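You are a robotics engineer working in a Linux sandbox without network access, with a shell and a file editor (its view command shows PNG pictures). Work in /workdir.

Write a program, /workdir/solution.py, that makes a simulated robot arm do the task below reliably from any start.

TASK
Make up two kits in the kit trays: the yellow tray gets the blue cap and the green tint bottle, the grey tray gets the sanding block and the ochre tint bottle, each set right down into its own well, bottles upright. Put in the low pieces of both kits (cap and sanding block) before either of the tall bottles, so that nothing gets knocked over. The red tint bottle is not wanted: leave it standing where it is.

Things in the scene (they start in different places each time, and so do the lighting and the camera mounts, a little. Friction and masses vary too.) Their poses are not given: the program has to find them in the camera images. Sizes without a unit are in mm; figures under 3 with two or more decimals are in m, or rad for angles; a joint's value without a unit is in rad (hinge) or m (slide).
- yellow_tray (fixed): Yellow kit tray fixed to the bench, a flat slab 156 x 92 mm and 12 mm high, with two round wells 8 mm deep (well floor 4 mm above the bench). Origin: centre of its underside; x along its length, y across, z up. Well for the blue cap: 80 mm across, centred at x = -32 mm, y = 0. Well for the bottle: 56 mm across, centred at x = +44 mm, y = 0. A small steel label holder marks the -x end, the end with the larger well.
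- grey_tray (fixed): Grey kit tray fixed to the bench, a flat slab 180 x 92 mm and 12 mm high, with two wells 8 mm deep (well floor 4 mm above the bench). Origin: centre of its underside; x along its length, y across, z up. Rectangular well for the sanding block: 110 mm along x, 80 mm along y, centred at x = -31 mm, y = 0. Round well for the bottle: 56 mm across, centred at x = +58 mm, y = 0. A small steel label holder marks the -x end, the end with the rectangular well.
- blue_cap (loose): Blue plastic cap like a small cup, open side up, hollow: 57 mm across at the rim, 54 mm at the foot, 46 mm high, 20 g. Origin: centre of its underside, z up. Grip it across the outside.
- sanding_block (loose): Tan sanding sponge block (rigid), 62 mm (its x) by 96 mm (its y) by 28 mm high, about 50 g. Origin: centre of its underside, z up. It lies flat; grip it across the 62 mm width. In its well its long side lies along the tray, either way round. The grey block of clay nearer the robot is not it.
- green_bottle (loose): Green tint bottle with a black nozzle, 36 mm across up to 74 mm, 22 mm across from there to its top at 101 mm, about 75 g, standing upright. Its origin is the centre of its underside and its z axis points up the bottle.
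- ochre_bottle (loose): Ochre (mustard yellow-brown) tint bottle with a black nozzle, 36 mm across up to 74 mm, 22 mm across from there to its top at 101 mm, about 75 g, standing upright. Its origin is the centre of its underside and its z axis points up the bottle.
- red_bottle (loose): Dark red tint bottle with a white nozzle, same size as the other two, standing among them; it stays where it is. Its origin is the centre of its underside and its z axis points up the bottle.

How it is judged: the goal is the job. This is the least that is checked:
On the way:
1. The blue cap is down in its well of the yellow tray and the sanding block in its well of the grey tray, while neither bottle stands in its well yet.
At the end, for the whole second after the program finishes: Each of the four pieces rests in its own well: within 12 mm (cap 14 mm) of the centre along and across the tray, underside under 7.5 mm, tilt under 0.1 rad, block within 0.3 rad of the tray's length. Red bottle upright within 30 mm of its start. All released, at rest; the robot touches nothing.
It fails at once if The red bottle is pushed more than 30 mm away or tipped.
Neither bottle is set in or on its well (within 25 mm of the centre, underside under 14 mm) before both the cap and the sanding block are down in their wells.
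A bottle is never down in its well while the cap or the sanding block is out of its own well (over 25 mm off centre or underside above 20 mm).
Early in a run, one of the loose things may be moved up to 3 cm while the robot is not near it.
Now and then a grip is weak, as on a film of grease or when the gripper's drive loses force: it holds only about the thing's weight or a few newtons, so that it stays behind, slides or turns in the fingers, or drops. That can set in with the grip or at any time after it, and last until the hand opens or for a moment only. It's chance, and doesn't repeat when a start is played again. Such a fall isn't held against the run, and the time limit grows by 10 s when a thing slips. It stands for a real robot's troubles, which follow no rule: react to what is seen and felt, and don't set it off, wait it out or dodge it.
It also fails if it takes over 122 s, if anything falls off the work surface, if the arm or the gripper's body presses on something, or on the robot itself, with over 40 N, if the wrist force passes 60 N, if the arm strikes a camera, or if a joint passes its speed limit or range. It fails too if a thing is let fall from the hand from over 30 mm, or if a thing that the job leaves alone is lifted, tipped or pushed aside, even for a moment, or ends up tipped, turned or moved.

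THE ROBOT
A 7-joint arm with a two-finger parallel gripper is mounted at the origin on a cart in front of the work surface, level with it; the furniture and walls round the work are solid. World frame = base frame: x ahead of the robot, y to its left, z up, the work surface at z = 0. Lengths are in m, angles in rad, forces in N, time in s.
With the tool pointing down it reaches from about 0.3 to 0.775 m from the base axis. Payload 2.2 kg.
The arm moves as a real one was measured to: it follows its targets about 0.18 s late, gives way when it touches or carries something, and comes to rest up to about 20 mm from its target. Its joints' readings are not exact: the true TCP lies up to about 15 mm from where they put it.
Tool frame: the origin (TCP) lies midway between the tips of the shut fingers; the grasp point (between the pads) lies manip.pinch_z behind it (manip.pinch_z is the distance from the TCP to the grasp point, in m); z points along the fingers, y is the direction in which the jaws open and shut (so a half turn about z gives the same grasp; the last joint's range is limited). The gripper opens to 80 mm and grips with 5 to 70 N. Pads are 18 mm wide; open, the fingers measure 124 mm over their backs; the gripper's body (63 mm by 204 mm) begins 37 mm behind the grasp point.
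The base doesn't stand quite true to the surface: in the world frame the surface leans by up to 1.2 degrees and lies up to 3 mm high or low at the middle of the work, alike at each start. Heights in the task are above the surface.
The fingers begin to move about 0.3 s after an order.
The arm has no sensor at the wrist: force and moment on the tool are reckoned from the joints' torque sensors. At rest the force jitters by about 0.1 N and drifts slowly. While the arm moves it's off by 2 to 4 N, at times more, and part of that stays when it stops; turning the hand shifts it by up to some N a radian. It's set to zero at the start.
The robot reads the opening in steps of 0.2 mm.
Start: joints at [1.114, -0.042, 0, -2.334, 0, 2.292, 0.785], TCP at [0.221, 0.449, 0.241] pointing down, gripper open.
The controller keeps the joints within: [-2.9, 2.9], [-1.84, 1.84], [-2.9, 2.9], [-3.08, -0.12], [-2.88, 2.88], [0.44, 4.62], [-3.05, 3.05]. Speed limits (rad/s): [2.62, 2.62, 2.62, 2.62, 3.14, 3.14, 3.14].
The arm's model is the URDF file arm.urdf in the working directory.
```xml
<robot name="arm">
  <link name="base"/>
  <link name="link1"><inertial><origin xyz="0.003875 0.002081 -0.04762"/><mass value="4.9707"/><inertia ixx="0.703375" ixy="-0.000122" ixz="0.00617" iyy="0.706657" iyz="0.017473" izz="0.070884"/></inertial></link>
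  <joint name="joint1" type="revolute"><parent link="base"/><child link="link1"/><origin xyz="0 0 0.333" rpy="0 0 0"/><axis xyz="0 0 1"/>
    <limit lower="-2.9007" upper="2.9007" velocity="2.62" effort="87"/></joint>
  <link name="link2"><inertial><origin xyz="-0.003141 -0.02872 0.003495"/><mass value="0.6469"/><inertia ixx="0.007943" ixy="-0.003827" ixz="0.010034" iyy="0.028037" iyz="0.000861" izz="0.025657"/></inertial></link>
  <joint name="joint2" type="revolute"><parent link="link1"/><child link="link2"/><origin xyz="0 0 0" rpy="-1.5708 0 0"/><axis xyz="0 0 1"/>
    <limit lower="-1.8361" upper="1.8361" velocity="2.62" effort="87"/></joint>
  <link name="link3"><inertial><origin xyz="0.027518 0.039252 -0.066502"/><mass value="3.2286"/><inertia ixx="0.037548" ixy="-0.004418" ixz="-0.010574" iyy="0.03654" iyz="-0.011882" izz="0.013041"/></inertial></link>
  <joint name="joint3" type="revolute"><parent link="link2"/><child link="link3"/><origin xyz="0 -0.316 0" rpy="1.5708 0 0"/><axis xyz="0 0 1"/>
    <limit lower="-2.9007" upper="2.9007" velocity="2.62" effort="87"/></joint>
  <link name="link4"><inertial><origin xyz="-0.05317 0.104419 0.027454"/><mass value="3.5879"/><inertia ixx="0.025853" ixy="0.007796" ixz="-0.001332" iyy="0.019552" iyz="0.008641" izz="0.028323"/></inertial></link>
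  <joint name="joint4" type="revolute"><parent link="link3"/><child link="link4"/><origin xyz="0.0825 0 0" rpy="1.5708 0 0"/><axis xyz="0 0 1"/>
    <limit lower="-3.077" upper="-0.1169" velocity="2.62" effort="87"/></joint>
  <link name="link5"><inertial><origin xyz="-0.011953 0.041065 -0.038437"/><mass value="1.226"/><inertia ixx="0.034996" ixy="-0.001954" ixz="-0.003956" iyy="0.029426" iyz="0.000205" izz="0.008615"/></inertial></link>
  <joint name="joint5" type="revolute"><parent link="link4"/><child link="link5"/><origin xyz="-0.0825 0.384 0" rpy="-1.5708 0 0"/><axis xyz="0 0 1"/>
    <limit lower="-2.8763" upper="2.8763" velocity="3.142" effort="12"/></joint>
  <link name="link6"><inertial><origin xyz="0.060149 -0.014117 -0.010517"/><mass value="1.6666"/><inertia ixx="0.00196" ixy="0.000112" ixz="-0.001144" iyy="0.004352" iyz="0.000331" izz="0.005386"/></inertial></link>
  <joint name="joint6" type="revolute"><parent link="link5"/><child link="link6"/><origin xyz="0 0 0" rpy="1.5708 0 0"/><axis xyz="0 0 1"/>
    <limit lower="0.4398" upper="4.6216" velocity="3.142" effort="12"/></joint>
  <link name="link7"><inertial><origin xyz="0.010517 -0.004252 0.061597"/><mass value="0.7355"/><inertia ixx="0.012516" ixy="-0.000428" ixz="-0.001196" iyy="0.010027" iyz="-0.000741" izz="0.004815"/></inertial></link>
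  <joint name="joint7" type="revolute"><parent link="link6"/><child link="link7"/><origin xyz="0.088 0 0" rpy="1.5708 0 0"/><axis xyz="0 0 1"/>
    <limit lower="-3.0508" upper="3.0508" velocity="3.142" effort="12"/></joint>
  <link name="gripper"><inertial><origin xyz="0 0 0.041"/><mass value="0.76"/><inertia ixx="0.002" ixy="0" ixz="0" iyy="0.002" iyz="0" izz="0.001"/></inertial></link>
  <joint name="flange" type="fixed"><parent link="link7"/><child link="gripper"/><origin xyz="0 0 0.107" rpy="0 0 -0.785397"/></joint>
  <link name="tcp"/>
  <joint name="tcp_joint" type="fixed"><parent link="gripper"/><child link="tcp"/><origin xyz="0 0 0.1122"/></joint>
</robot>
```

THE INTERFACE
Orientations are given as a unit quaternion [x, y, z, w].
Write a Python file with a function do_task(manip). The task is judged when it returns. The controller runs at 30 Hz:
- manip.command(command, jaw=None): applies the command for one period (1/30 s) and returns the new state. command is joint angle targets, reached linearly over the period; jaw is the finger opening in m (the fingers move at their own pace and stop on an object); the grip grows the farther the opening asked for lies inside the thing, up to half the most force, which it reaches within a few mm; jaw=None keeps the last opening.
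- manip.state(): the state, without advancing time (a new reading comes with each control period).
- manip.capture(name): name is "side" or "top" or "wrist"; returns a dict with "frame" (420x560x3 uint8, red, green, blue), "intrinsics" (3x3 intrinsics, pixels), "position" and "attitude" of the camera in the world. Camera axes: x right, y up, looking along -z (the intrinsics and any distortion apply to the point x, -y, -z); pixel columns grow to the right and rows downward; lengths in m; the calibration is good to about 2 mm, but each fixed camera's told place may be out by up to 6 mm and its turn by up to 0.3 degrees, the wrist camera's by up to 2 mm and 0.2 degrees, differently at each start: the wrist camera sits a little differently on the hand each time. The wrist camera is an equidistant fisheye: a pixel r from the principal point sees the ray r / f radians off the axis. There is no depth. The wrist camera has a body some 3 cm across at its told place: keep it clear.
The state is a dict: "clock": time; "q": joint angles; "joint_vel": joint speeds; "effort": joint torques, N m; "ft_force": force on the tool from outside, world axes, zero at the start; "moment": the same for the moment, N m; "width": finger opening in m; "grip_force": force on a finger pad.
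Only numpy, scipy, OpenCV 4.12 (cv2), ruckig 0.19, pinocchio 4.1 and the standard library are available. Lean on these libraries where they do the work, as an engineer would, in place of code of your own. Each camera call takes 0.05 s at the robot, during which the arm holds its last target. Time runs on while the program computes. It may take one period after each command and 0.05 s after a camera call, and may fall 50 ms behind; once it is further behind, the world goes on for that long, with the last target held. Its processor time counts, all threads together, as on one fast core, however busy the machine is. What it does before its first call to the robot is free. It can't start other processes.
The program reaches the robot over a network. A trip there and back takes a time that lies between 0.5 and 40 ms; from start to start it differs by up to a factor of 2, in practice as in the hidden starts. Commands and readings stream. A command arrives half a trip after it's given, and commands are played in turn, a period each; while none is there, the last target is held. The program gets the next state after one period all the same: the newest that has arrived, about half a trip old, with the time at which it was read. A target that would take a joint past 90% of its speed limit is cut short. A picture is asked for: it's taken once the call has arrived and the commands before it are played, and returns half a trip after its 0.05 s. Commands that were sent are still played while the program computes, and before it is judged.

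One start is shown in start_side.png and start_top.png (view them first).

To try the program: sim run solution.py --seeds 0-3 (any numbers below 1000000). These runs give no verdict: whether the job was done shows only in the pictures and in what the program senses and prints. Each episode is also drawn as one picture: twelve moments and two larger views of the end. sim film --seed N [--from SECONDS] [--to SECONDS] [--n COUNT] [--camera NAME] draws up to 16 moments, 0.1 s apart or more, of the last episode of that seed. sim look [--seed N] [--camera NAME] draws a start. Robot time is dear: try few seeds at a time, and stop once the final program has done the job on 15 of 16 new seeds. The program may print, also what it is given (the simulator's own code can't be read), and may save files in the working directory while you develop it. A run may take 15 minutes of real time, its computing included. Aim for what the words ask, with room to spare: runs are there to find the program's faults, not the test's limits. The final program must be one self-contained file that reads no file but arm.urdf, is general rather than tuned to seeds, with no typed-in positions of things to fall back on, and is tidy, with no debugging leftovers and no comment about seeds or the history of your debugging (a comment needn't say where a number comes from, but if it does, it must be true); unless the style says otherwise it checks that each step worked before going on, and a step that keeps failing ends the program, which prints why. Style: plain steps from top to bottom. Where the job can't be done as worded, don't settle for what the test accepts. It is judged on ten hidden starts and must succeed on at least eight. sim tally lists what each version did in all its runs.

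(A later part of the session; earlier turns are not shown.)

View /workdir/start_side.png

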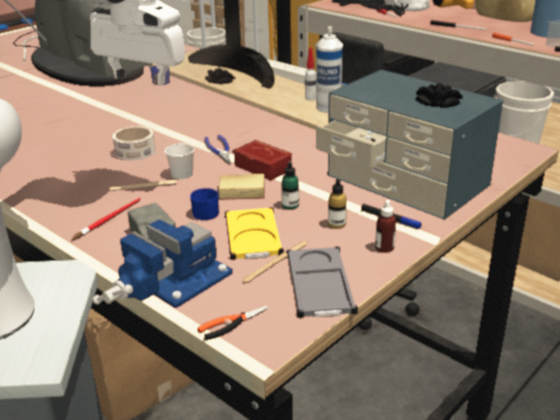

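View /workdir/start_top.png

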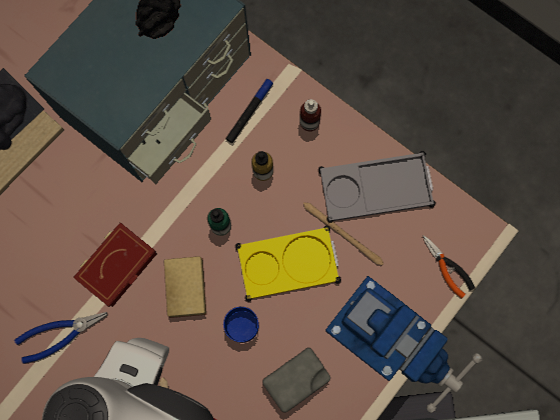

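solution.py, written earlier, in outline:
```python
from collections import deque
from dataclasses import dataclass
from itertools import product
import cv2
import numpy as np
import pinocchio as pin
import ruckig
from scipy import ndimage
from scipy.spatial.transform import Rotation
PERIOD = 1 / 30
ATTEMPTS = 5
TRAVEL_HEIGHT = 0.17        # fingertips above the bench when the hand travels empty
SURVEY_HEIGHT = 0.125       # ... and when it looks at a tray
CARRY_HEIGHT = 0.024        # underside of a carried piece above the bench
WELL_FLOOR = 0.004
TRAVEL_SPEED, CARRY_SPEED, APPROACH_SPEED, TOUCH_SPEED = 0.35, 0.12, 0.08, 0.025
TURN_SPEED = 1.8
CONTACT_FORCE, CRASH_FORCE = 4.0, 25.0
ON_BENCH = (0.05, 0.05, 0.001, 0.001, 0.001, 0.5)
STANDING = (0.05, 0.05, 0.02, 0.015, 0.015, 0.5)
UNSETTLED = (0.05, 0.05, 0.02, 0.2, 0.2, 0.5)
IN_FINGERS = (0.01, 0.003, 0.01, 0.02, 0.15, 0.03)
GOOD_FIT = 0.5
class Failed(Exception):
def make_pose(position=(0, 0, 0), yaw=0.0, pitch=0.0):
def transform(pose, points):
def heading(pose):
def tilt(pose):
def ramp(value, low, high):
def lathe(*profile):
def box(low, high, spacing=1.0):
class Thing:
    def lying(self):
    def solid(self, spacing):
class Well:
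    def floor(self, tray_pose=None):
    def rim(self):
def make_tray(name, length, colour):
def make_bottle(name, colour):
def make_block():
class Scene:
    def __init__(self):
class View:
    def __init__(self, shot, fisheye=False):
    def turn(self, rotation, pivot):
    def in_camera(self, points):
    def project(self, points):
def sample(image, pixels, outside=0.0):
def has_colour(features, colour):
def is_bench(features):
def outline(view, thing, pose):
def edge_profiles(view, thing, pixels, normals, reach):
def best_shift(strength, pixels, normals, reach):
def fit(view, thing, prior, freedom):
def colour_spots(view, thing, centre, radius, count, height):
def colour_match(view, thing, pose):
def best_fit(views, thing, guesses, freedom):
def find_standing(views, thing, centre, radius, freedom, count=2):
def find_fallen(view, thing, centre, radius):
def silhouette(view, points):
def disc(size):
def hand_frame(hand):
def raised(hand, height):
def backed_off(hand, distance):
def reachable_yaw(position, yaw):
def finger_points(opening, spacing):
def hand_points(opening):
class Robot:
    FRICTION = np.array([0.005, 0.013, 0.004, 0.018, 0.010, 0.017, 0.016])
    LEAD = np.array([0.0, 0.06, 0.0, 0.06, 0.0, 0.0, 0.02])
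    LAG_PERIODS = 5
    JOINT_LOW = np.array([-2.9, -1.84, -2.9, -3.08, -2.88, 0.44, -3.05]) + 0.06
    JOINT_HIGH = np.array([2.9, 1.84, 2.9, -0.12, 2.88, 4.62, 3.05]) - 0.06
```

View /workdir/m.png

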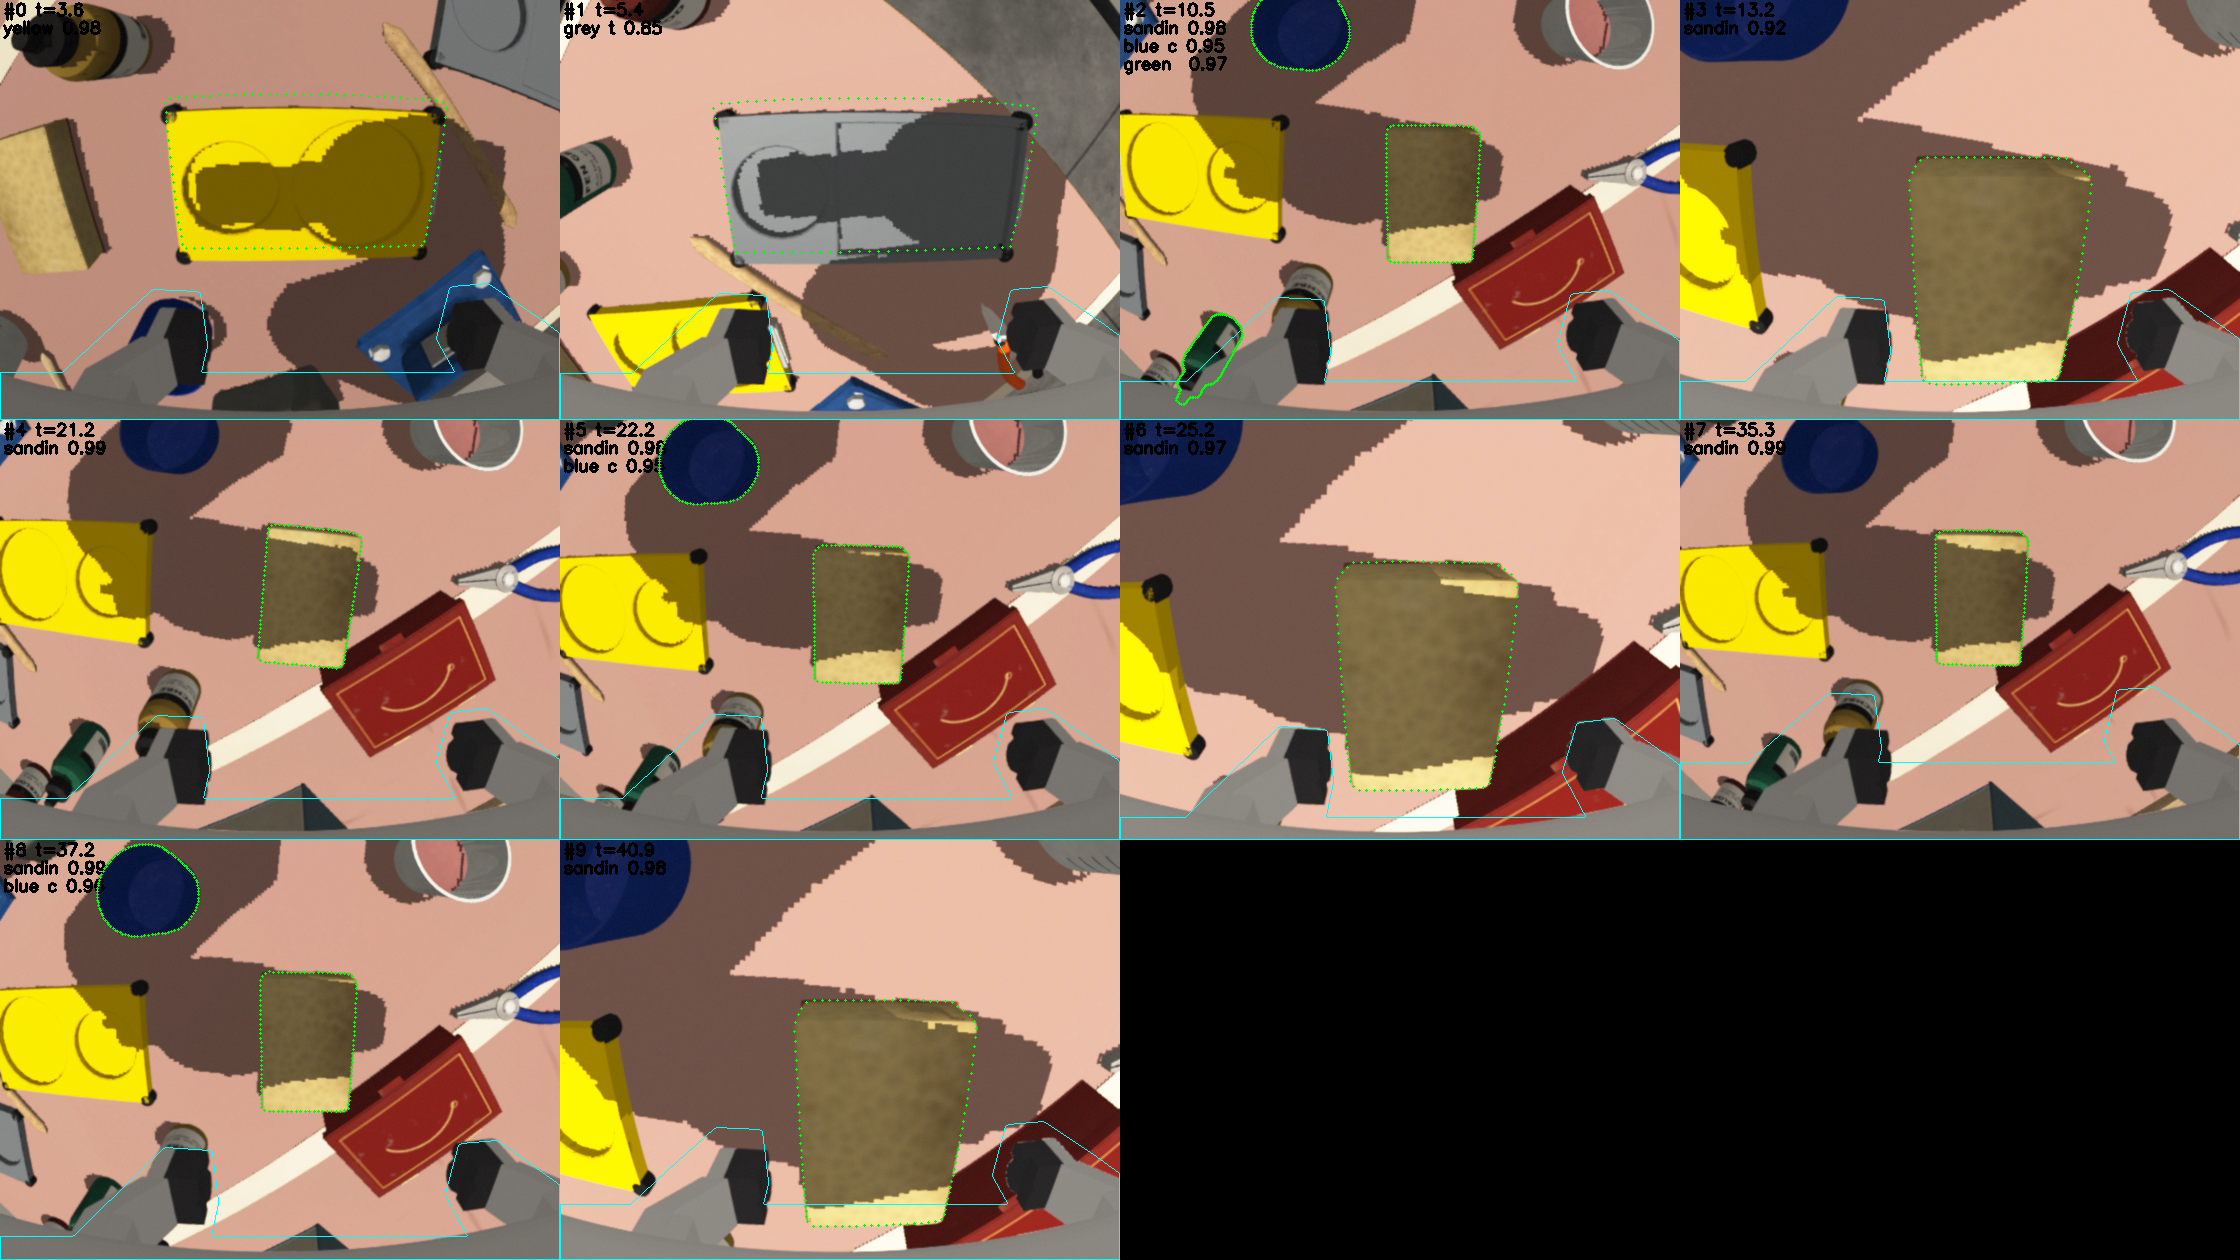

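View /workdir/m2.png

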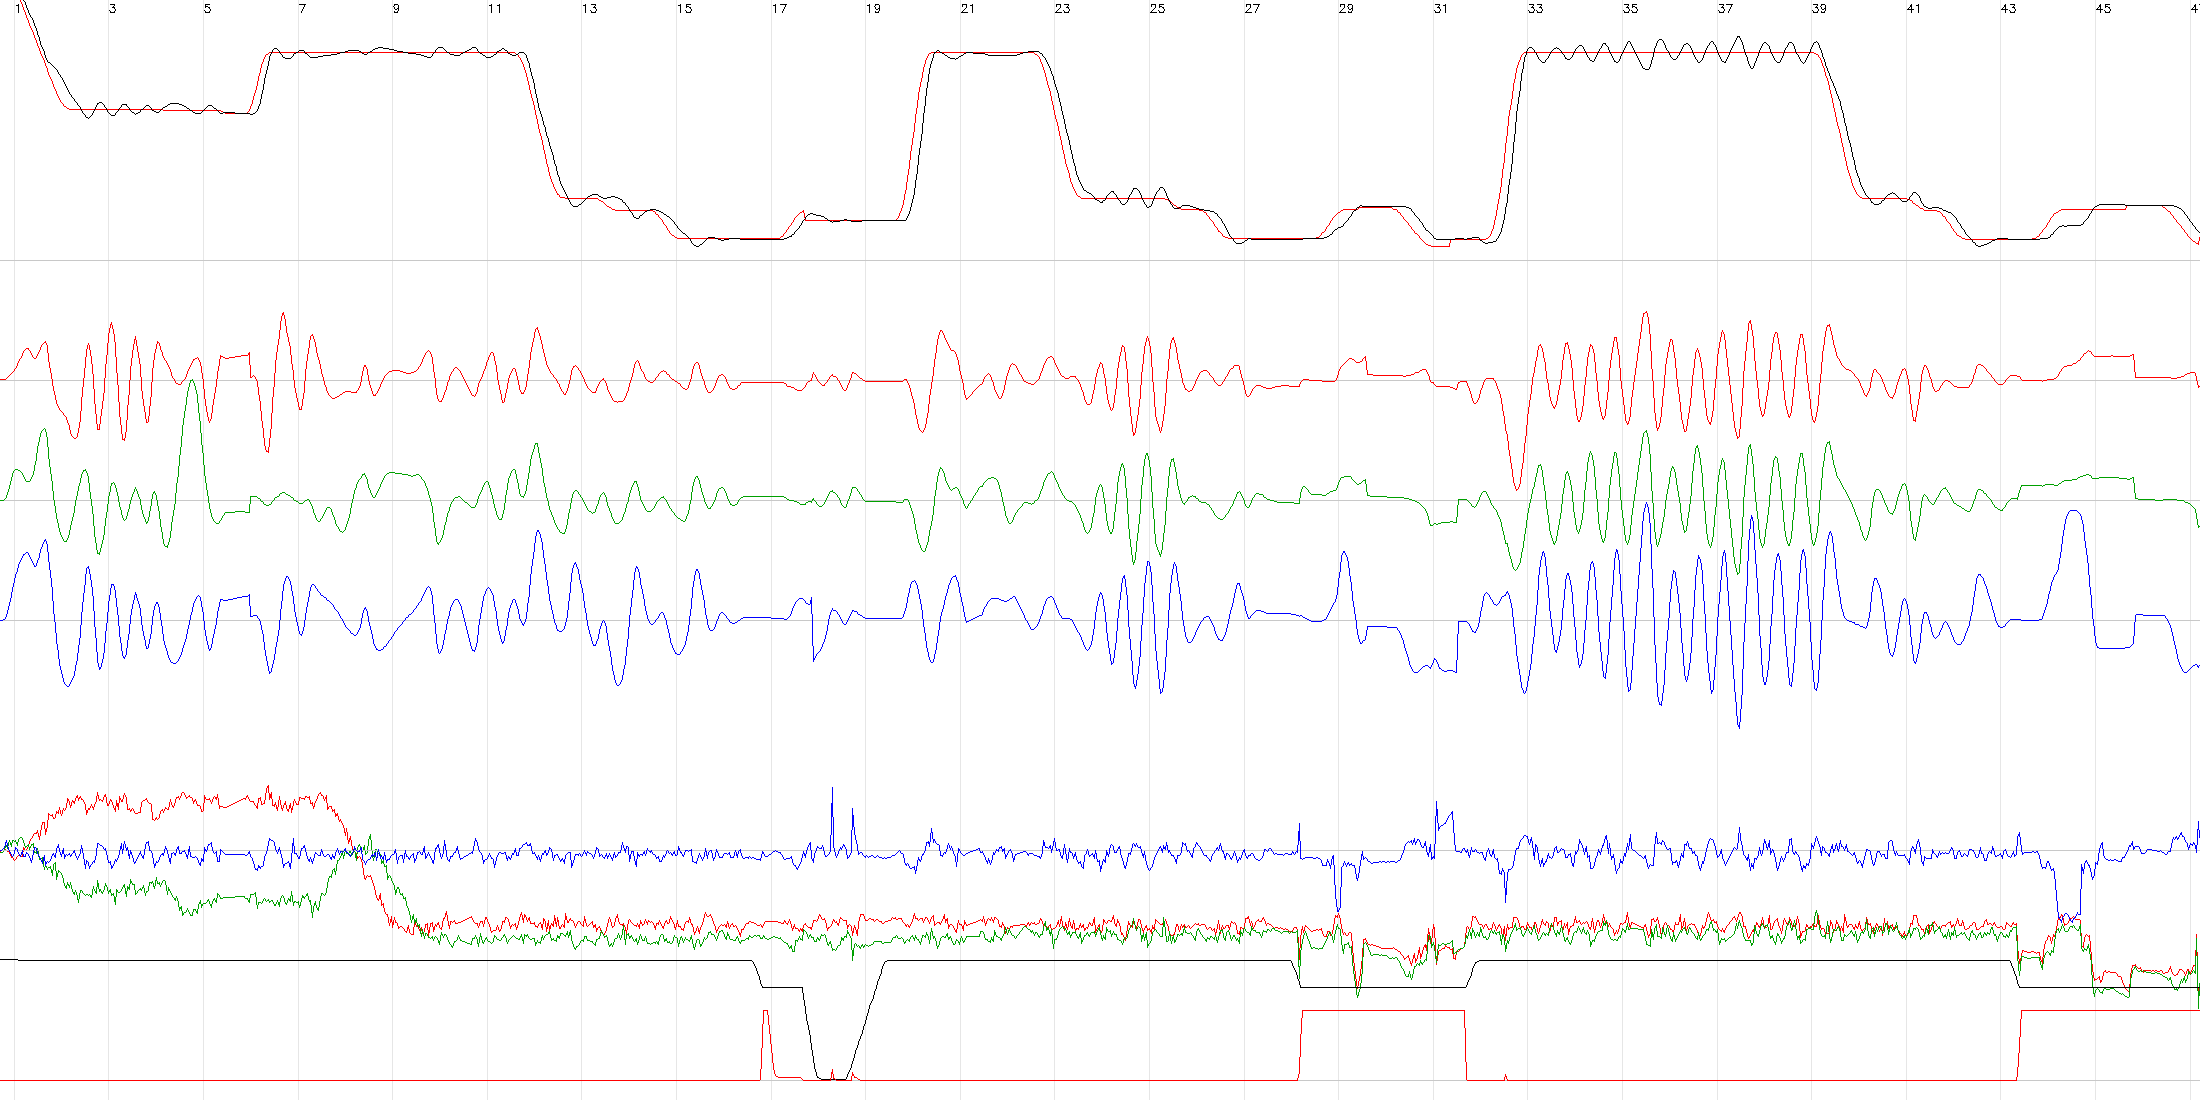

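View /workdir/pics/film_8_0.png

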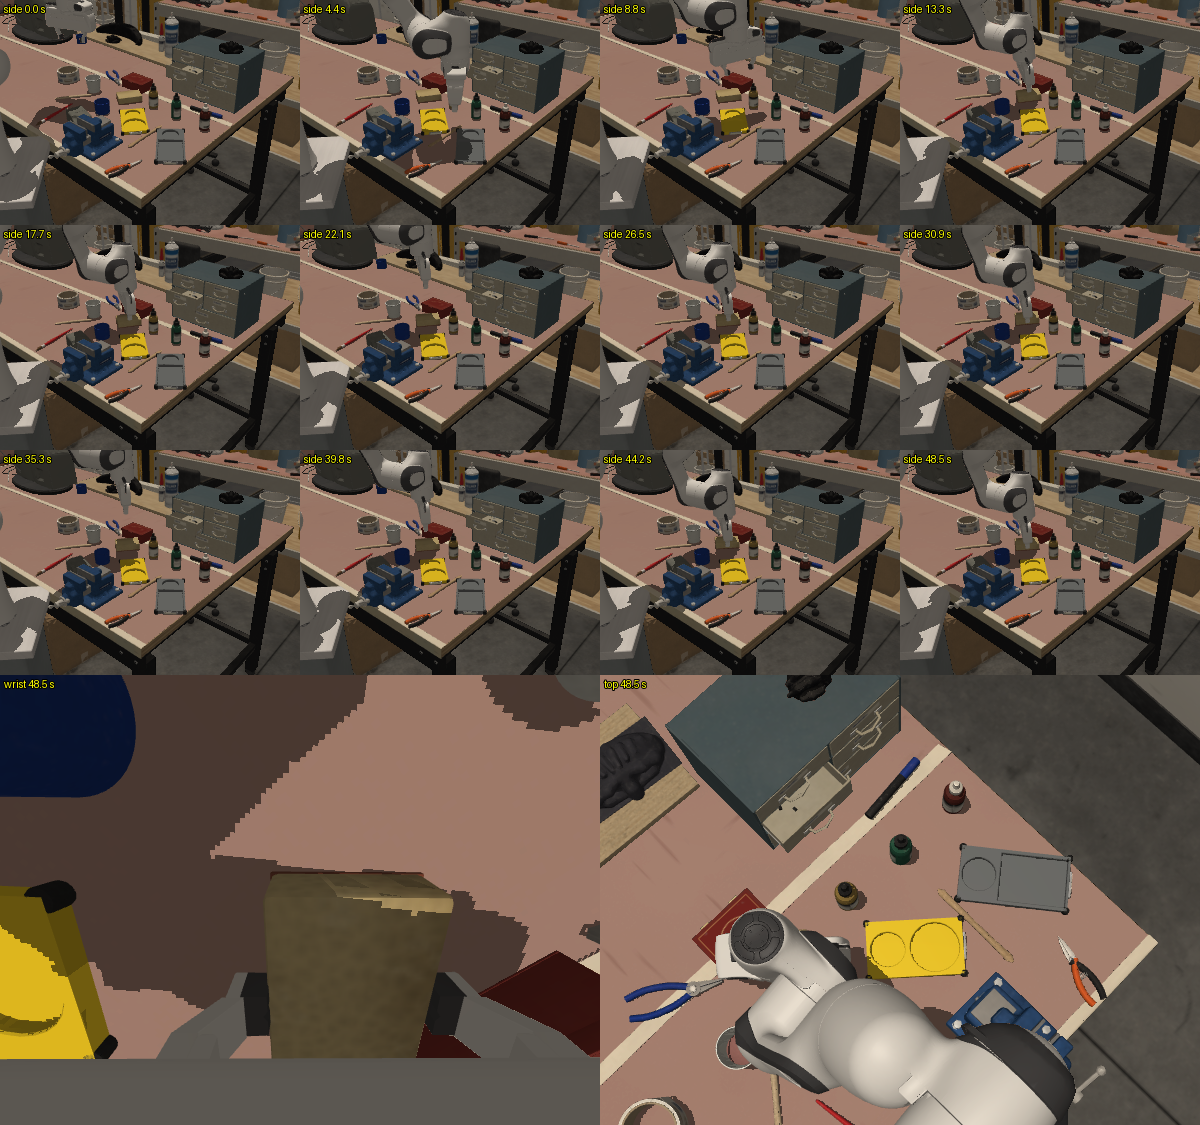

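```bash
cd /workdir; cat > t9.py <<'E'
import pickle,numpy as np
from scipy.optimize import least_squares
np.set_printoptions(precision=4,suppress=True,linewidth=200)
L=pickle.load(open('d/s_2.pkl','rb'))['log']
A=(np.array([l[2]['clock'] for l in L]),np.array([l[1] for l in L]),np.array([l[2]['q'] for l in L]))
S=pickle.load(open('r/0.pkl','rb'))['steps'];S=S[S[:,0]<27]
ref,q,trim=S[:,16:23],S[:,23:30],S[:,30:37]
FR=np.array([0.005, 0.013, 0.004, 0.018, 0.010, 0.017, 0.016]);LE=np.array([0.0, 0.06, 0.0, 0.06, 0.0, 0.0, 0.02])
cmd=ref[1:]+trim[1:]+FR*np.tanh((ref[1:]-q[:-1])/.003)+LE*np.diff(ref,axis=0)*30
B=(S[1:,0],cmd,q[1:])
def sim(P,t,c,q0):  # P (n,5): delay, tau, inertia, friction, offset
    dt=1/150;T=np.arange(t[0],t[-1],dt);tt=np.c_[t-1/30+1e-4,t].ravel();o=np.argsort(tt,kind='stable');cc=np.c_[np.r_[c[0],c[:-1]],c].ravel()
    U=np.stack([np.interp(T-p[0],tt[o],cc[o]) for p in P],1);x=np.full(len(P),q0);v=0*x;out=[]
    for u in U:
        w=P[:,2]*v/dt+u-x-P[:,4];v=np.sign(w)*np.maximum(abs(w)-P[:,3],0)/(P[:,2]/dt+P[:,1]);x=x+v*dt;out.append(x)
    out=np.array(out);return np.stack([np.interp(t,T,out[:,i]) for i in range(len(P))],1)
if __name__=='__main__':
  for t,c,q in (A,B):
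    for j in (0,1,2,3,5,6):
        f=lambda p:sim(p[None],t,c[:,j],q[0,j])[:,0]-q[:,j]
        def jac(p):
            h=np.array([1e-3,1e-3,1e-4,2e-4,2e-4]);r=sim(np.vstack([p,p+np.diag(h)]),t,c[:,j],q[0,j]);return (r[:,1:]-r[:,:1])/h
        r=least_squares(f,[.05,.12,.003,.012 if j!=2 else .003,0],jac,bounds=([0,0,0,0,-.05],[.3,.4,.05,.06,.05]),x_scale=[.01,.01,.001,.002,.002],max_nfev=25);print(j+1,r.x,np.std(r.fun))
E
python3 t9.py
```

```text
1 [ 0.0234  0.1445  0.0159  0.0075 -0.0051] 0.001808828380283119
2 [ 0.1     0.1523  0.0086  0.0174 -0.0072] 0.006320508689236934
3 [0.2216 0.0329 0.05   0.0048 0.0067] 0.0017171978416325663
4 [0.0772 0.1739 0.0078 0.0246 0.0025] 0.006459012285053464
6 [ 0.      0.1739  0.0243  0.0234 -0.0093] 0.00564371691636947
7 [0.0653 0.1343 0.004  0.0222 0.002 ] 0.0026966721542075753
1 [ 0.0747  0.083   0.003   0.0146 -0.0041] 0.003007946396703264
2 [ 0.0632  0.1486  0.0138  0.0192 -0.0087] 0.004760824985240582
3 [0.0557 0.0923 0.0141 0.0127 0.0028] 0.005373270038108171
4 [0.1396 0.1055 0.     0.0207 0.0046] 0.006372760098461104
6 [ 0.1659  0.0208  0.0026  0.0158 -0.0081] 0.006234963231206408
7 [0.0226 0.1735 0.0059 0.0288 0.0028] 0.004147165616404407
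```

```bash
cd /workdir; cat > t10.py <<'E'
from t9 import *
import pinocchio as pin,cv2
from scipy.signal import savgol_filter as sg
M=pin.buildModelFromUrdf('arm.urdf');D=M.createData();F=M.getFrameId('tcp')
out=[]
for t,c,q in (A,B):
  T=np.arange(t[0],t[-1],1/30);I=lambda x,d=0:np.stack([np.interp(T-d,t,x[:,j]) for j in range(7)],1)
  Q=I(q);V=sg(Q,5,3,1,1/30,axis=0);Ac=sg(Q,5,3,2,1/30,axis=0)
  J=np.array([pin.computeFrameJacobian(M,D,x,M.getFrameId('gripper'),pin.LOCAL_WORLD_ALIGNED) for x in Q]);Ma=np.array([pin.crba(M,D,x)@a for x,a in zip(Q,Ac)])
  for d in (0,.033,.066,.1):
    E=I(c,d)-Q
    def G(x,s): return np.einsum('nij,ni->nj',J[:,s],np.einsum('nij,nj->ni',J[:,s],x))
    tau=E*[40,30,50,25,35,25,10]+750*G(E,slice(0,3))+15*G(E,slice(3,6))-V*[4,6,5,5,3,2,1]-37*G(V,slice(0,3))-2*G(V,slice(3,6))-Ma
    line=''
    for j in (0,1,3,5,6):
        m=abs(V[:,j])>.015;X=np.c_[np.sign(V[m,j]),V[m,j],Ac[m,j],np.ones(m.sum())];x=np.linalg.lstsq(X,tau[m,j],rcond=None)[0];line+=' j%d %s %.2f'%(j+1,x.round(2),np.std(tau[m,j]-X@x))
    print(d,line)
E
python3 t10.py
```

```text
0  j1 [ 2.23 22.91  3.16  0.75] 1.82 j2 [ 2.27  3.51  1.41 -2.88] 1.56 j4 [1.57 8.79 1.38 2.44] 1.19 j6 [ 0.45 -3.21 -0.37  0.54] 0.44 j7 [0.55 1.75 0.3  0.12] 0.22
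0.033  j1 [ 1.67 17.56  2.06  0.49] 1.22 j2 [ 2.14  2.54  1.1  -2.93] 1.24 j4 [1.49 6.71 0.83 2.45] 0.95 j6 [ 0.45 -2.94 -0.28  0.52] 0.35 j7 [0.53 1.   0.17 0.09] 0.12
0.066  j1 [ 1.18 11.64  1.13  0.18] 0.68 j2 [ 2.03  1.45  0.82 -2.96] 0.94 j4 [1.42 4.45 0.34 2.45] 0.72 j6 [ 0.45 -2.6  -0.18  0.5 ] 0.27 j7 [0.5  0.23 0.06 0.06] 0.05
0.1  j1 [ 0.75  5.05  0.38 -0.18] 0.43 j2 [ 1.91  0.17  0.56 -2.98] 0.69 j4 [ 1.36  2.01 -0.11  2.44] 0.53 j6 [ 0.44 -2.19 -0.09  0.48] 0.19 j7 [ 0.49 -0.59 -0.03  0.02] 0.11
0  j1 [ 0.73 29.9   5.57  0.44] 1.77 j2 [ 0.53 21.74  4.38 -3.05] 3.06 j4 [ 0.14 17.09  3.81  1.66] 2.46 j6 [0.49 0.32 0.46 0.44] 0.95 j7 [0.44 2.3  0.36 0.19] 0.29
0.033  j1 [ 0.68 21.73  3.8   0.22] 1.23 j2 [ 1.13 16.32  3.45 -3.13] 2.08 j4 [ 0.98 12.64  2.67  1.74] 1.81 j6 [ 0.63 -0.22  0.2   0.42] 0.77 j7 [0.47 1.28 0.21 0.13] 0.15
0.066  j1 [ 0.68 13.16  2.19 -0.02] 0.82 j2 [ 1.63 10.66  2.36 -3.16] 1.28 j4 [1.67 7.52 1.22 1.83] 1.37 j6 [ 0.69 -0.78 -0.07  0.4 ] 0.51 j7 [0.5  0.25 0.07 0.06] 0.03
0.1  j1 [ 0.7   3.99  0.74 -0.27] 0.63 j2 [ 1.91  5.02  1.05 -3.19] 1.04 j4 [ 1.94  2.87 -0.25  1.98] 1.06 j6 [ 0.59 -1.08 -0.26  0.39] 0.28 j7 [ 0.54 -0.84 -0.05 -0.01] 0.10
```

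```bash
cd /workdir; cat > fake.py <<'E'
import numpy as np,pinocchio as pin
from collections import deque
M=pin.buildModelFromUrdf('arm.urdf');D=M.createData();F=M.getFrameId('gripper')
class Fake:
    pinch_z=.0088
    def __init__(s,q,delay=.08,fr=(.7,1.9,.8,1.6,.6,.5,.5),off=(0,-3,0,2.2,0,.45,0),arm=.1,visc=0):
        s.q=q.copy();s.v=np.zeros(7);s.t=0;s.dt=1/150;s.buf=deque([q.copy()]*max(int(round(delay*150)),0));s.last=q.copy();s.fr=np.array(fr);s.off=np.array(off);s.arm=arm;s.visc=visc;s.tf=np.zeros(7)
    def state(s): return dict(clock=s.t,q=s.q.copy(),joint_vel=s.v.copy(),ft_force=np.zeros(3),width=.08,grip_force=0)
    def command(s,c,jaw=None):
        J=pin.computeFrameJacobian(M,D,s.q,F,pin.LOCAL_WORLD_ALIGNED);K=np.diag([40,30,50,25,35,25,10.])+J.T*[750,750,750,15,15,15]@J;B=np.diag(np.array([4,6,5,5,3,2,1.])+s.visc)+J.T*[37,37,37,2,2,2]@J
        m=pin.crba(M,D,s.q)+s.arm*np.eye(7);Ai=np.linalg.inv(m/s.dt+B);dg=np.diag(Ai)
        for i in range(5):
            s.buf.append(s.last+(c-s.last)*(i+1)/5);u=s.buf.popleft();v=Ai@(m@s.v/s.dt+K@(u-s.q)-s.off-s.tf)
            for it in range(2):
                for j in range(7):
                    n=min(max(s.tf[j]+v[j]/dg[j],-s.fr[j]),s.fr[j]);v=v-Ai[:,j]*(n-s.tf[j]);s.tf[j]=n
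            s.v=v;s.q=s.q+v*s.dt
        s.last=np.array(c);s.t+=1/30;return s.state()
def replay(d,**k):
    t,c,q=d;f=Fake(q[0],**k);out=[]
    for i in range(len(t)):
        if i: 
            for _ in range(int(round((t[i]-t[0]-f.t)*30))-1): f.command(c[i-1])
        out.append(f.command(c[i])['q'] if i else q[0])
    return np.array(out)-q
if __name__=='__main__':
    from t9 import A,B
    from scipy.optimize import least_squares
    from multiprocessing import Pool
    def go(a):
        d,delay=a;k=lambda p:dict(delay=delay,fr=p[:7],off=p[7:14],arm=p[14],visc=p[15])
        r=least_squares(lambda p:replay((A,B)[d],**k(p)).ravel(),[.7,1.9,.8,1.6,.6,.5,.5,.01,-3,.01,2.2,.01,.45,.01,.1,.1],diff_step=.03,max_nfev=7)
        print(a,r.x.round(2),(r.fun.reshape(-1,7).std(0)*1000).round(1),flush=True)
    Pool(4).map(go,[(d,x) for d in (0,1) for x in (.053,.08)])
E
time OMP_NUM_THREADS=1 python3 fake.py
```

```text
(0, 0.053) [ 1.96  2.14  2.2   1.48  1.49  0.49  0.49 -0.83 -2.49 -0.82  2.06 -0.01  0.37  0.08  0.16  0.79] [8.4 8.1 1.8 9.5 0.  4.4 4.1]
(0, 0.08) [ 1.84  1.99  1.98  1.42  0.6   0.5   0.5  -0.62 -2.53 -0.57  2.07  0.01  0.37  0.07  0.07  0.15] [5.6 6.3 1.2 7.2 0.  3.5 4.1]
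(1, 0.08) [ 0.95  2.35  0.73  1.48  0.85  0.69  0.51 -0.64 -2.63 -0.44  1.75  0.02  0.28  0.05  0.05 -0.07] [4.6 5.8 4.  5.2 1.4 4.7 4.6]
(1, 0.053) [ 1.08  2.57  0.67  1.49  0.89  0.72  0.5  -0.6  -2.47 -0.43  1.62  0.01  0.24  0.04  0.14  0.53] [6.8 7.7 6.3 6.3 2.3 5.1 4.5]

real	0m19.514s
user	0m49.869s
sys	0m0.146s
```

```bash
cd /workdir; sed -i 's/(.053,.08)/(.107,.133)/; s/max_nfev=7/max_nfev=12/' fake.py; OMP_NUM_THREADS=1 python3 fake.py
```

```text
(0, 0.133) [ 0.69  1.88  0.81  1.57  0.6   0.47  0.4   0.01 -2.99  0.02  2.21  0.01  0.44  0.08 -0.01 -0.1 ] [ 2.3  4.7  1.8  5.6  0.2  5.2 22.8]
(0, 0.107) [ 1.15  1.87  1.2   1.36  0.6   0.5   0.5  -0.36 -2.66 -0.27  2.17  0.01  0.39  0.04 -0.01 -0.5 ] [3.3 4.6 1.1 5.1 0.6 2.7 4.5]
(1, 0.107) [ 0.77  1.91  0.8   1.56  0.74  0.54  0.46 -0.08 -3.01  0.09  2.18 -0.02  0.43  0.06 -0.01 -0.18] [2.5 4.2 2.3 3.9 3.3 4.5 9.5]
(1, 0.133) [ 0.72  1.89  0.81  1.58  0.67  0.48  0.41 -0.02 -3.01  0.04  2.19 -0.02  0.44  0.1  -0.01 -0.06] [ 3.3  3.6  2.3  4.6  4.7  5.7 19.3]
/workdir/fake.py:16: RuntimeWarning: overflow encountered in scalar divide
  n=min(max(s.tf[j]+v[j]/dg[j],-s.fr[j]),s.fr[j]);v=v-Ai[:,j]*(n-s.tf[j]);s.tf[j]=n
/workdir/fake.py:13: RuntimeWarning: overflow encountered in matmul
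  s.buf.append(s.last+(c-s.last)*(i+1)/5);u=s.buf.popleft();v=Ai@(m@s.v/s.dt+K@(u-s.q)-s.off-s.tf)
/workdir/fake.py:13: RuntimeWarning: invalid value encountered in add
  s.buf.append(s.last+(c-s.last)*(i+1)/5);u=s.buf.popleft();v=Ai@(m@s.v/s.dt+K@(u-s.q)-s.off-s.tf)
/workdir/fake.py:16: RuntimeWarning: overflow encountered in scalar divide
  n=min(max(s.tf[j]+v[j]/dg[j],-s.fr[j]),s.fr[j]);v=v-Ai[:,j]*(n-s.tf[j]);s.tf[j]=n
/workdir/fake.py:13: RuntimeWarning: overflow encountered in divide
  s.buf.append(s.last+(c-s.last)*(i+1)/5);u=s.buf.popleft();v=Ai@(m@s.v/s.dt+K@(u-s.q)-s.off-s.tf)
/workdir/fake.py:13: RuntimeWarning: invalid value encountered in matmul
  s.buf.append(s.last+(c-s.last)*(i+1)/5);u=s.buf.popleft();v=Ai@(m@s.v/s.dt+K@(u-s.q)-s.off-s.tf)
/workdir/fake.py:13: RuntimeWarning: overflow encountered in matmul
  s.buf.append(s.last+(c-s.last)*(i+1)/5);u=s.buf.popleft();v=Ai@(m@s.v/s.dt+K@(u-s.q)-s.off-s.tf)
/workdir/fake.py:13: RuntimeWarning: invalid value encountered in add
  s.buf.append(s.last+(c-s.last)*(i+1)/5);u=s.buf.popleft();v=Ai@(m@s.v/s.dt+K@(u-s.q)-s.off-s.tf)
/workdir/fake.py:13: RuntimeWarning: overflow encountered in divide
  s.buf.append(s.last+(c-s.last)*(i+1)/5);u=s.buf.popleft();v=Ai@(m@s.v/s.dt+K@(u-s.q)-s.off-s.tf)
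/workdir/fake.py:13: RuntimeWarning: invalid value encountered in matmul
  s.buf.append(s.last+(c-s.last)*(i+1)/5);u=s.buf.popleft();v=Ai@(m@s.v/s.dt+K@(u-s.q)-s.off-s.tf)
/workdir/fake.py:13: RuntimeWarning: overflow encountered in divide
  s.buf.append(s.last+(c-s.last)*(i+1)/5);u=s.buf.popleft();v=Ai@(m@s.v/s.dt+K@(u-s.q)-s.off-s.tf)
/workdir/fake.py:13: RuntimeWarning: invalid value encountered in matmul
  s.buf.append(s.last+(c-s.last)*(i+1)/5);u=s.buf.popleft();v=Ai@(m@s.v/s.dt+K@(u-s.q)-s.off-s.tf)
/workdir/fake.py:16: RuntimeWarning: overflow encountered in scalar divide
  n=min(max(s.tf[j]+v[j]/dg[j],-s.fr[j]),s.fr[j]);v=v-Ai[:,j]*(n-s.tf[j]);s.tf[j]=n
/workdir/fake.py:16: RuntimeWarning: overflow encountered in scalar divide
  n=min(max(s.tf[j]+v[j]/dg[j],-s.fr[j]),s.fr[j]);v=v-Ai[:,j]*(n-s.tf[j]);s.tf[j]=n
/workdir/fake.py:13: RuntimeWarning: overflow encountered in matmul
  s.buf.append(s.last+(c-s.last)*(i+1)/5);u=s.buf.popleft();v=Ai@(m@s.v/s.dt+K@(u-s.q)-s.off-s.tf)
/workdir/fake.py:13: RuntimeWarning: invalid value encountered in add
  s.buf.append(s.last+(c-s.last)*(i+1)/5);u=s.buf.popleft();v=Ai@(m@s.v/s.dt+K@(u-s.q)-s.off-s.tf)
/workdir/fake.py:13: RuntimeWarning: overflow encountered in matmul
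  s.buf.append(s.last+(c-s.last)*(i+1)/5);u=s.buf.popleft();v=Ai@(m@s.v/s.dt+K@(u-s.q)-s.off-s.tf)
```

```bash
cd /workdir; cat > t11.py <<'E'
from solution import *
from fake import Fake
from multiprocessing import Pool
import itertools
class R2(Robot):
    def step(self,hand):
        P=self.P;self.target=hand;last,measured=self.joints[-1],self.state['q']
        q=last+np.clip(self.solve(hand,last)[0]-last,-2.1*PERIOD,2.1*PERIOD);self.joints.append(q);v=(q-last)/PERIOD
        err=self.joints[0]-measured
        slow=1/(1+((q-self.joints[0])/P['sl'])**2)
        self.trim=np.clip(self.trim+P['ki']*slow*np.clip(err,-.01,.01),-.03,.03)
        self.dir=np.clip(self.dir+(q-last)/P['ds']+P['kd']*slow*err,-1,1)
        if P['K']:
            J=pin.computeFrameJacobian(self.model,self.data,q,self.model.getFrameId('gripper'),pin.LOCAL_WORLD_ALIGNED)
            K=np.diag([40,30,50,25,35,25,10.])+J.T*[750,750,750,15,15,15]@J;B=np.diag([4,6,5,5,3,2,1.])+J.T*[37,37,37,2,2,2]@J
            ff=np.linalg.solve(K,P['f']*np.array([.75,1.9,.8,1.55,.6,.5,.5])*self.dir+np.array([0,-3,0,2.2,0,.44,0])+P['l']*B@v)-P['l']*.07*v
        else: ff=P['f']*np.array([.007,.018,.005,.024,.012,.023,.022])*self.dir+P['l']*self.LEAD*v
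        self.state=self.manip.command(q+self.trim+ff,self.jaw);self.log.append(np.r_[hand[:3],self.hand()[:3]])
def run(P):
    res=[]
    for fs,dl in ((1,.1),(.75,.125),(1.25,.09)):
        r=R2(Fake(np.array([1.114,-.042,0,-2.334,0,2.292,.785]),delay=dl,fr=fs*np.array([.75,1.9,.8,1.55,.6,.5,.5]),arm=.05));r.P=P;r.dir=np.zeros(7);r.log=[];lat=[];ov=[];fin=[];cz=[]
        try:
          for (x,y,z,yaw),(X,Y,YAW) in (((.42,.4,.018,3.2),(.55,.02,1.6)),((.68,.15,.066,3.3),(.44,.26,2.5))):
            r.travel(np.array([x,y,.17,yaw,0]),.17);r.move(np.array([x+.008,y-.005,z+.045,yaw,0]),.17,.002)
            def down(p,sp,tol):
                n=len(r.log);r.move(p,sp,tol);L=np.array(r.log[n:]);low=L[:,5]<p[2]+.025;lat.append(np.linalg.norm(L[low,3:5]-p[:2],axis=1).max());ov.append(p[2]-L[:,5].min());fin.append(np.linalg.norm(L[-1,3:]-p[:3]))
            down(np.array([x+.011,y-.003,z,yaw,0]),.08,.0015);r.set_jaw(0);r.move(raised(r.target,.022),.08);n=len(r.log);r.move(np.array([X,Y,z+.022,YAW,0]),.12,.002);cz.append(abs(np.array(r.log[n:])[:,5]-z-.022).max())
            down(np.array([X+.003,Y,z,YAW,0]),.025,.002)
          res.append([r.state['clock'],max(lat)*1e3,max(ov)*1e3,max(fin)*1e3,max(cz)*1e3])
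        except Failed: res.append([99]*5)
    return P,np.mean(res,0).round(1),np.max(res,0).round(1)
Ps=[dict(K=K,f=f,ki=ki,kd=kd,l=l,ds=.002,sl=sl) for K in (0,1) for f in (.7,.9) for ki in (.04,.08) for kd in (0,15) for l in (0,1) for sl in (.02,.1)]
R=Pool(4).map(run,Ps);R.sort(key=lambda r:r[1][0]/2+r[1][1:].sum())
for r in R[:12]+[x for x in R if not x[0]['K']][:6]: print(*r)
E
time OMP_NUM_THREADS=1 python3 t11.py
```

```text
{'K': 1, 'f': 0.9, 'ki': 0.08, 'kd': 15, 'l': 1, 'ds': 0.002, 'sl': 0.02} [25.   4.3  1.6  1.5  3.4] [29.4  4.6  3.   1.8  4.5]
{'K': 1, 'f': 0.7, 'ki': 0.04, 'kd': 15, 'l': 1, 'ds': 0.002, 'sl': 0.02} [25.1  5.   0.9  1.6  3.3] [26.9  6.1  1.   1.9  4.2]
{'K': 1, 'f': 0.9, 'ki': 0.04, 'kd': 15, 'l': 0, 'ds': 0.002, 'sl': 0.02} [25.   4.5  1.2  1.5  3.7] [27.   4.8  2.4  1.8  4. ]
{'K': 1, 'f': 0.9, 'ki': 0.04, 'kd': 15, 'l': 1, 'ds': 0.002, 'sl': 0.02} [25.9  4.3  1.7  2.   3.2] [29.8  4.7  3.7  2.4  3.9]
{'K': 1, 'f': 0.7, 'ki': 0.04, 'kd': 15, 'l': 0, 'ds': 0.002, 'sl': 0.02} [25.9  5.4  0.8  1.6  4.2] [27.1  6.3  0.9  1.9  4.7]
{'K': 1, 'f': 0.9, 'ki': 0.04, 'kd': 0, 'l': 1, 'ds': 0.002, 'sl': 0.02} [27.6  5.3  1.4  2.   3.6] [33.7  5.8  2.4  2.5  5.4]
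{'K': 1, 'f': 0.9, 'ki': 0.04, 'kd': 15, 'l': 1, 'ds': 0.002, 'sl': 0.1} [26.6  4.5  3.2  1.7  3.6] [29.6  4.8  5.5  2.   4.1]
{'K': 1, 'f': 0.9, 'ki': 0.08, 'kd': 15, 'l': 0, 'ds': 0.002, 'sl': 0.02} [26.6  5.2  1.3  1.6  5. ] [29.3  6.4  1.8  2.   6.6]
{'K': 1, 'f': 0.7, 'ki': 0.04, 'kd': 0, 'l': 1, 'ds': 0.002, 'sl': 0.02} [26.6  6.1  1.8  2.1  3.4] [28.6  8.3  2.8  2.8  4.2]
{'K': 1, 'f': 0.7, 'ki': 0.04, 'kd': 15, 'l': 1, 'ds': 0.002, 'sl': 0.1} [27.3  5.   2.5  1.6  4.1] [29.1  5.3  3.5  1.9  4.8]
{'K': 1, 'f': 0.9, 'ki': 0.08, 'kd': 0, 'l': 1, 'ds': 0.002, 'sl': 0.02} [26.9  4.5  1.7  2.4  4.9] [34.5  4.8  2.9  4.3  8.5]
{'K': 1, 'f': 0.7, 'ki': 0.08, 'kd': 15, 'l': 1, 'ds': 0.002, 'sl': 0.1} [26.4  4.9  3.6  1.5  3.8] [28.1  5.7  5.1  1.6  4.3]
{'K': 0, 'f': 0.7, 'ki': 0.04, 'kd': 15, 'l': 1, 'ds': 0.002, 'sl': 0.02} [31.3  7.   1.9  2.9  4.2] [36.5  9.5  3.5  5.1  5.8]
{'K': 0, 'f': 0.7, 'ki': 0.04, 'kd': 15, 'l': 0, 'ds': 0.002, 'sl': 0.02} [31.8  6.7  2.5  3.2  3.8] [36.4  9.6  4.2  6.1  5.5]
{'K': 0, 'f': 0.7, 'ki': 0.04, 'kd': 0, 'l': 0, 'ds': 0.002, 'sl': 0.02} [33.8  7.8  0.5  3.2  4.1] [34.9 10.   0.8  5.7  5.3]
{'K': 0, 'f': 0.7, 'ki': 0.04, 'kd': 15, 'l': 1, 'ds': 0.002, 'sl': 0.1} [29.4  7.8  3.4  3.1  4.1] [32.9  9.   3.5  5.8  5.7]
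{'K': 0, 'f': 0.7, 'ki': 0.04, 'kd': 0, 'l': 1, 'ds': 0.002, 'sl': 0.1} [33.8  8.9  0.9  2.5  4.2] [35.4  9.3  1.7  3.1  5.4]
{'K': 0, 'f': 0.9, 'ki': 0.04, 'kd': 15, 'l': 0, 'ds': 0.002, 'sl': 0.1} [30.5  7.   4.1  3.4  3.8] [33.3  9.5  4.5  6.4  4. ]

real	0m17.482s
user	1m5.259s
sys	0m0.159s
```

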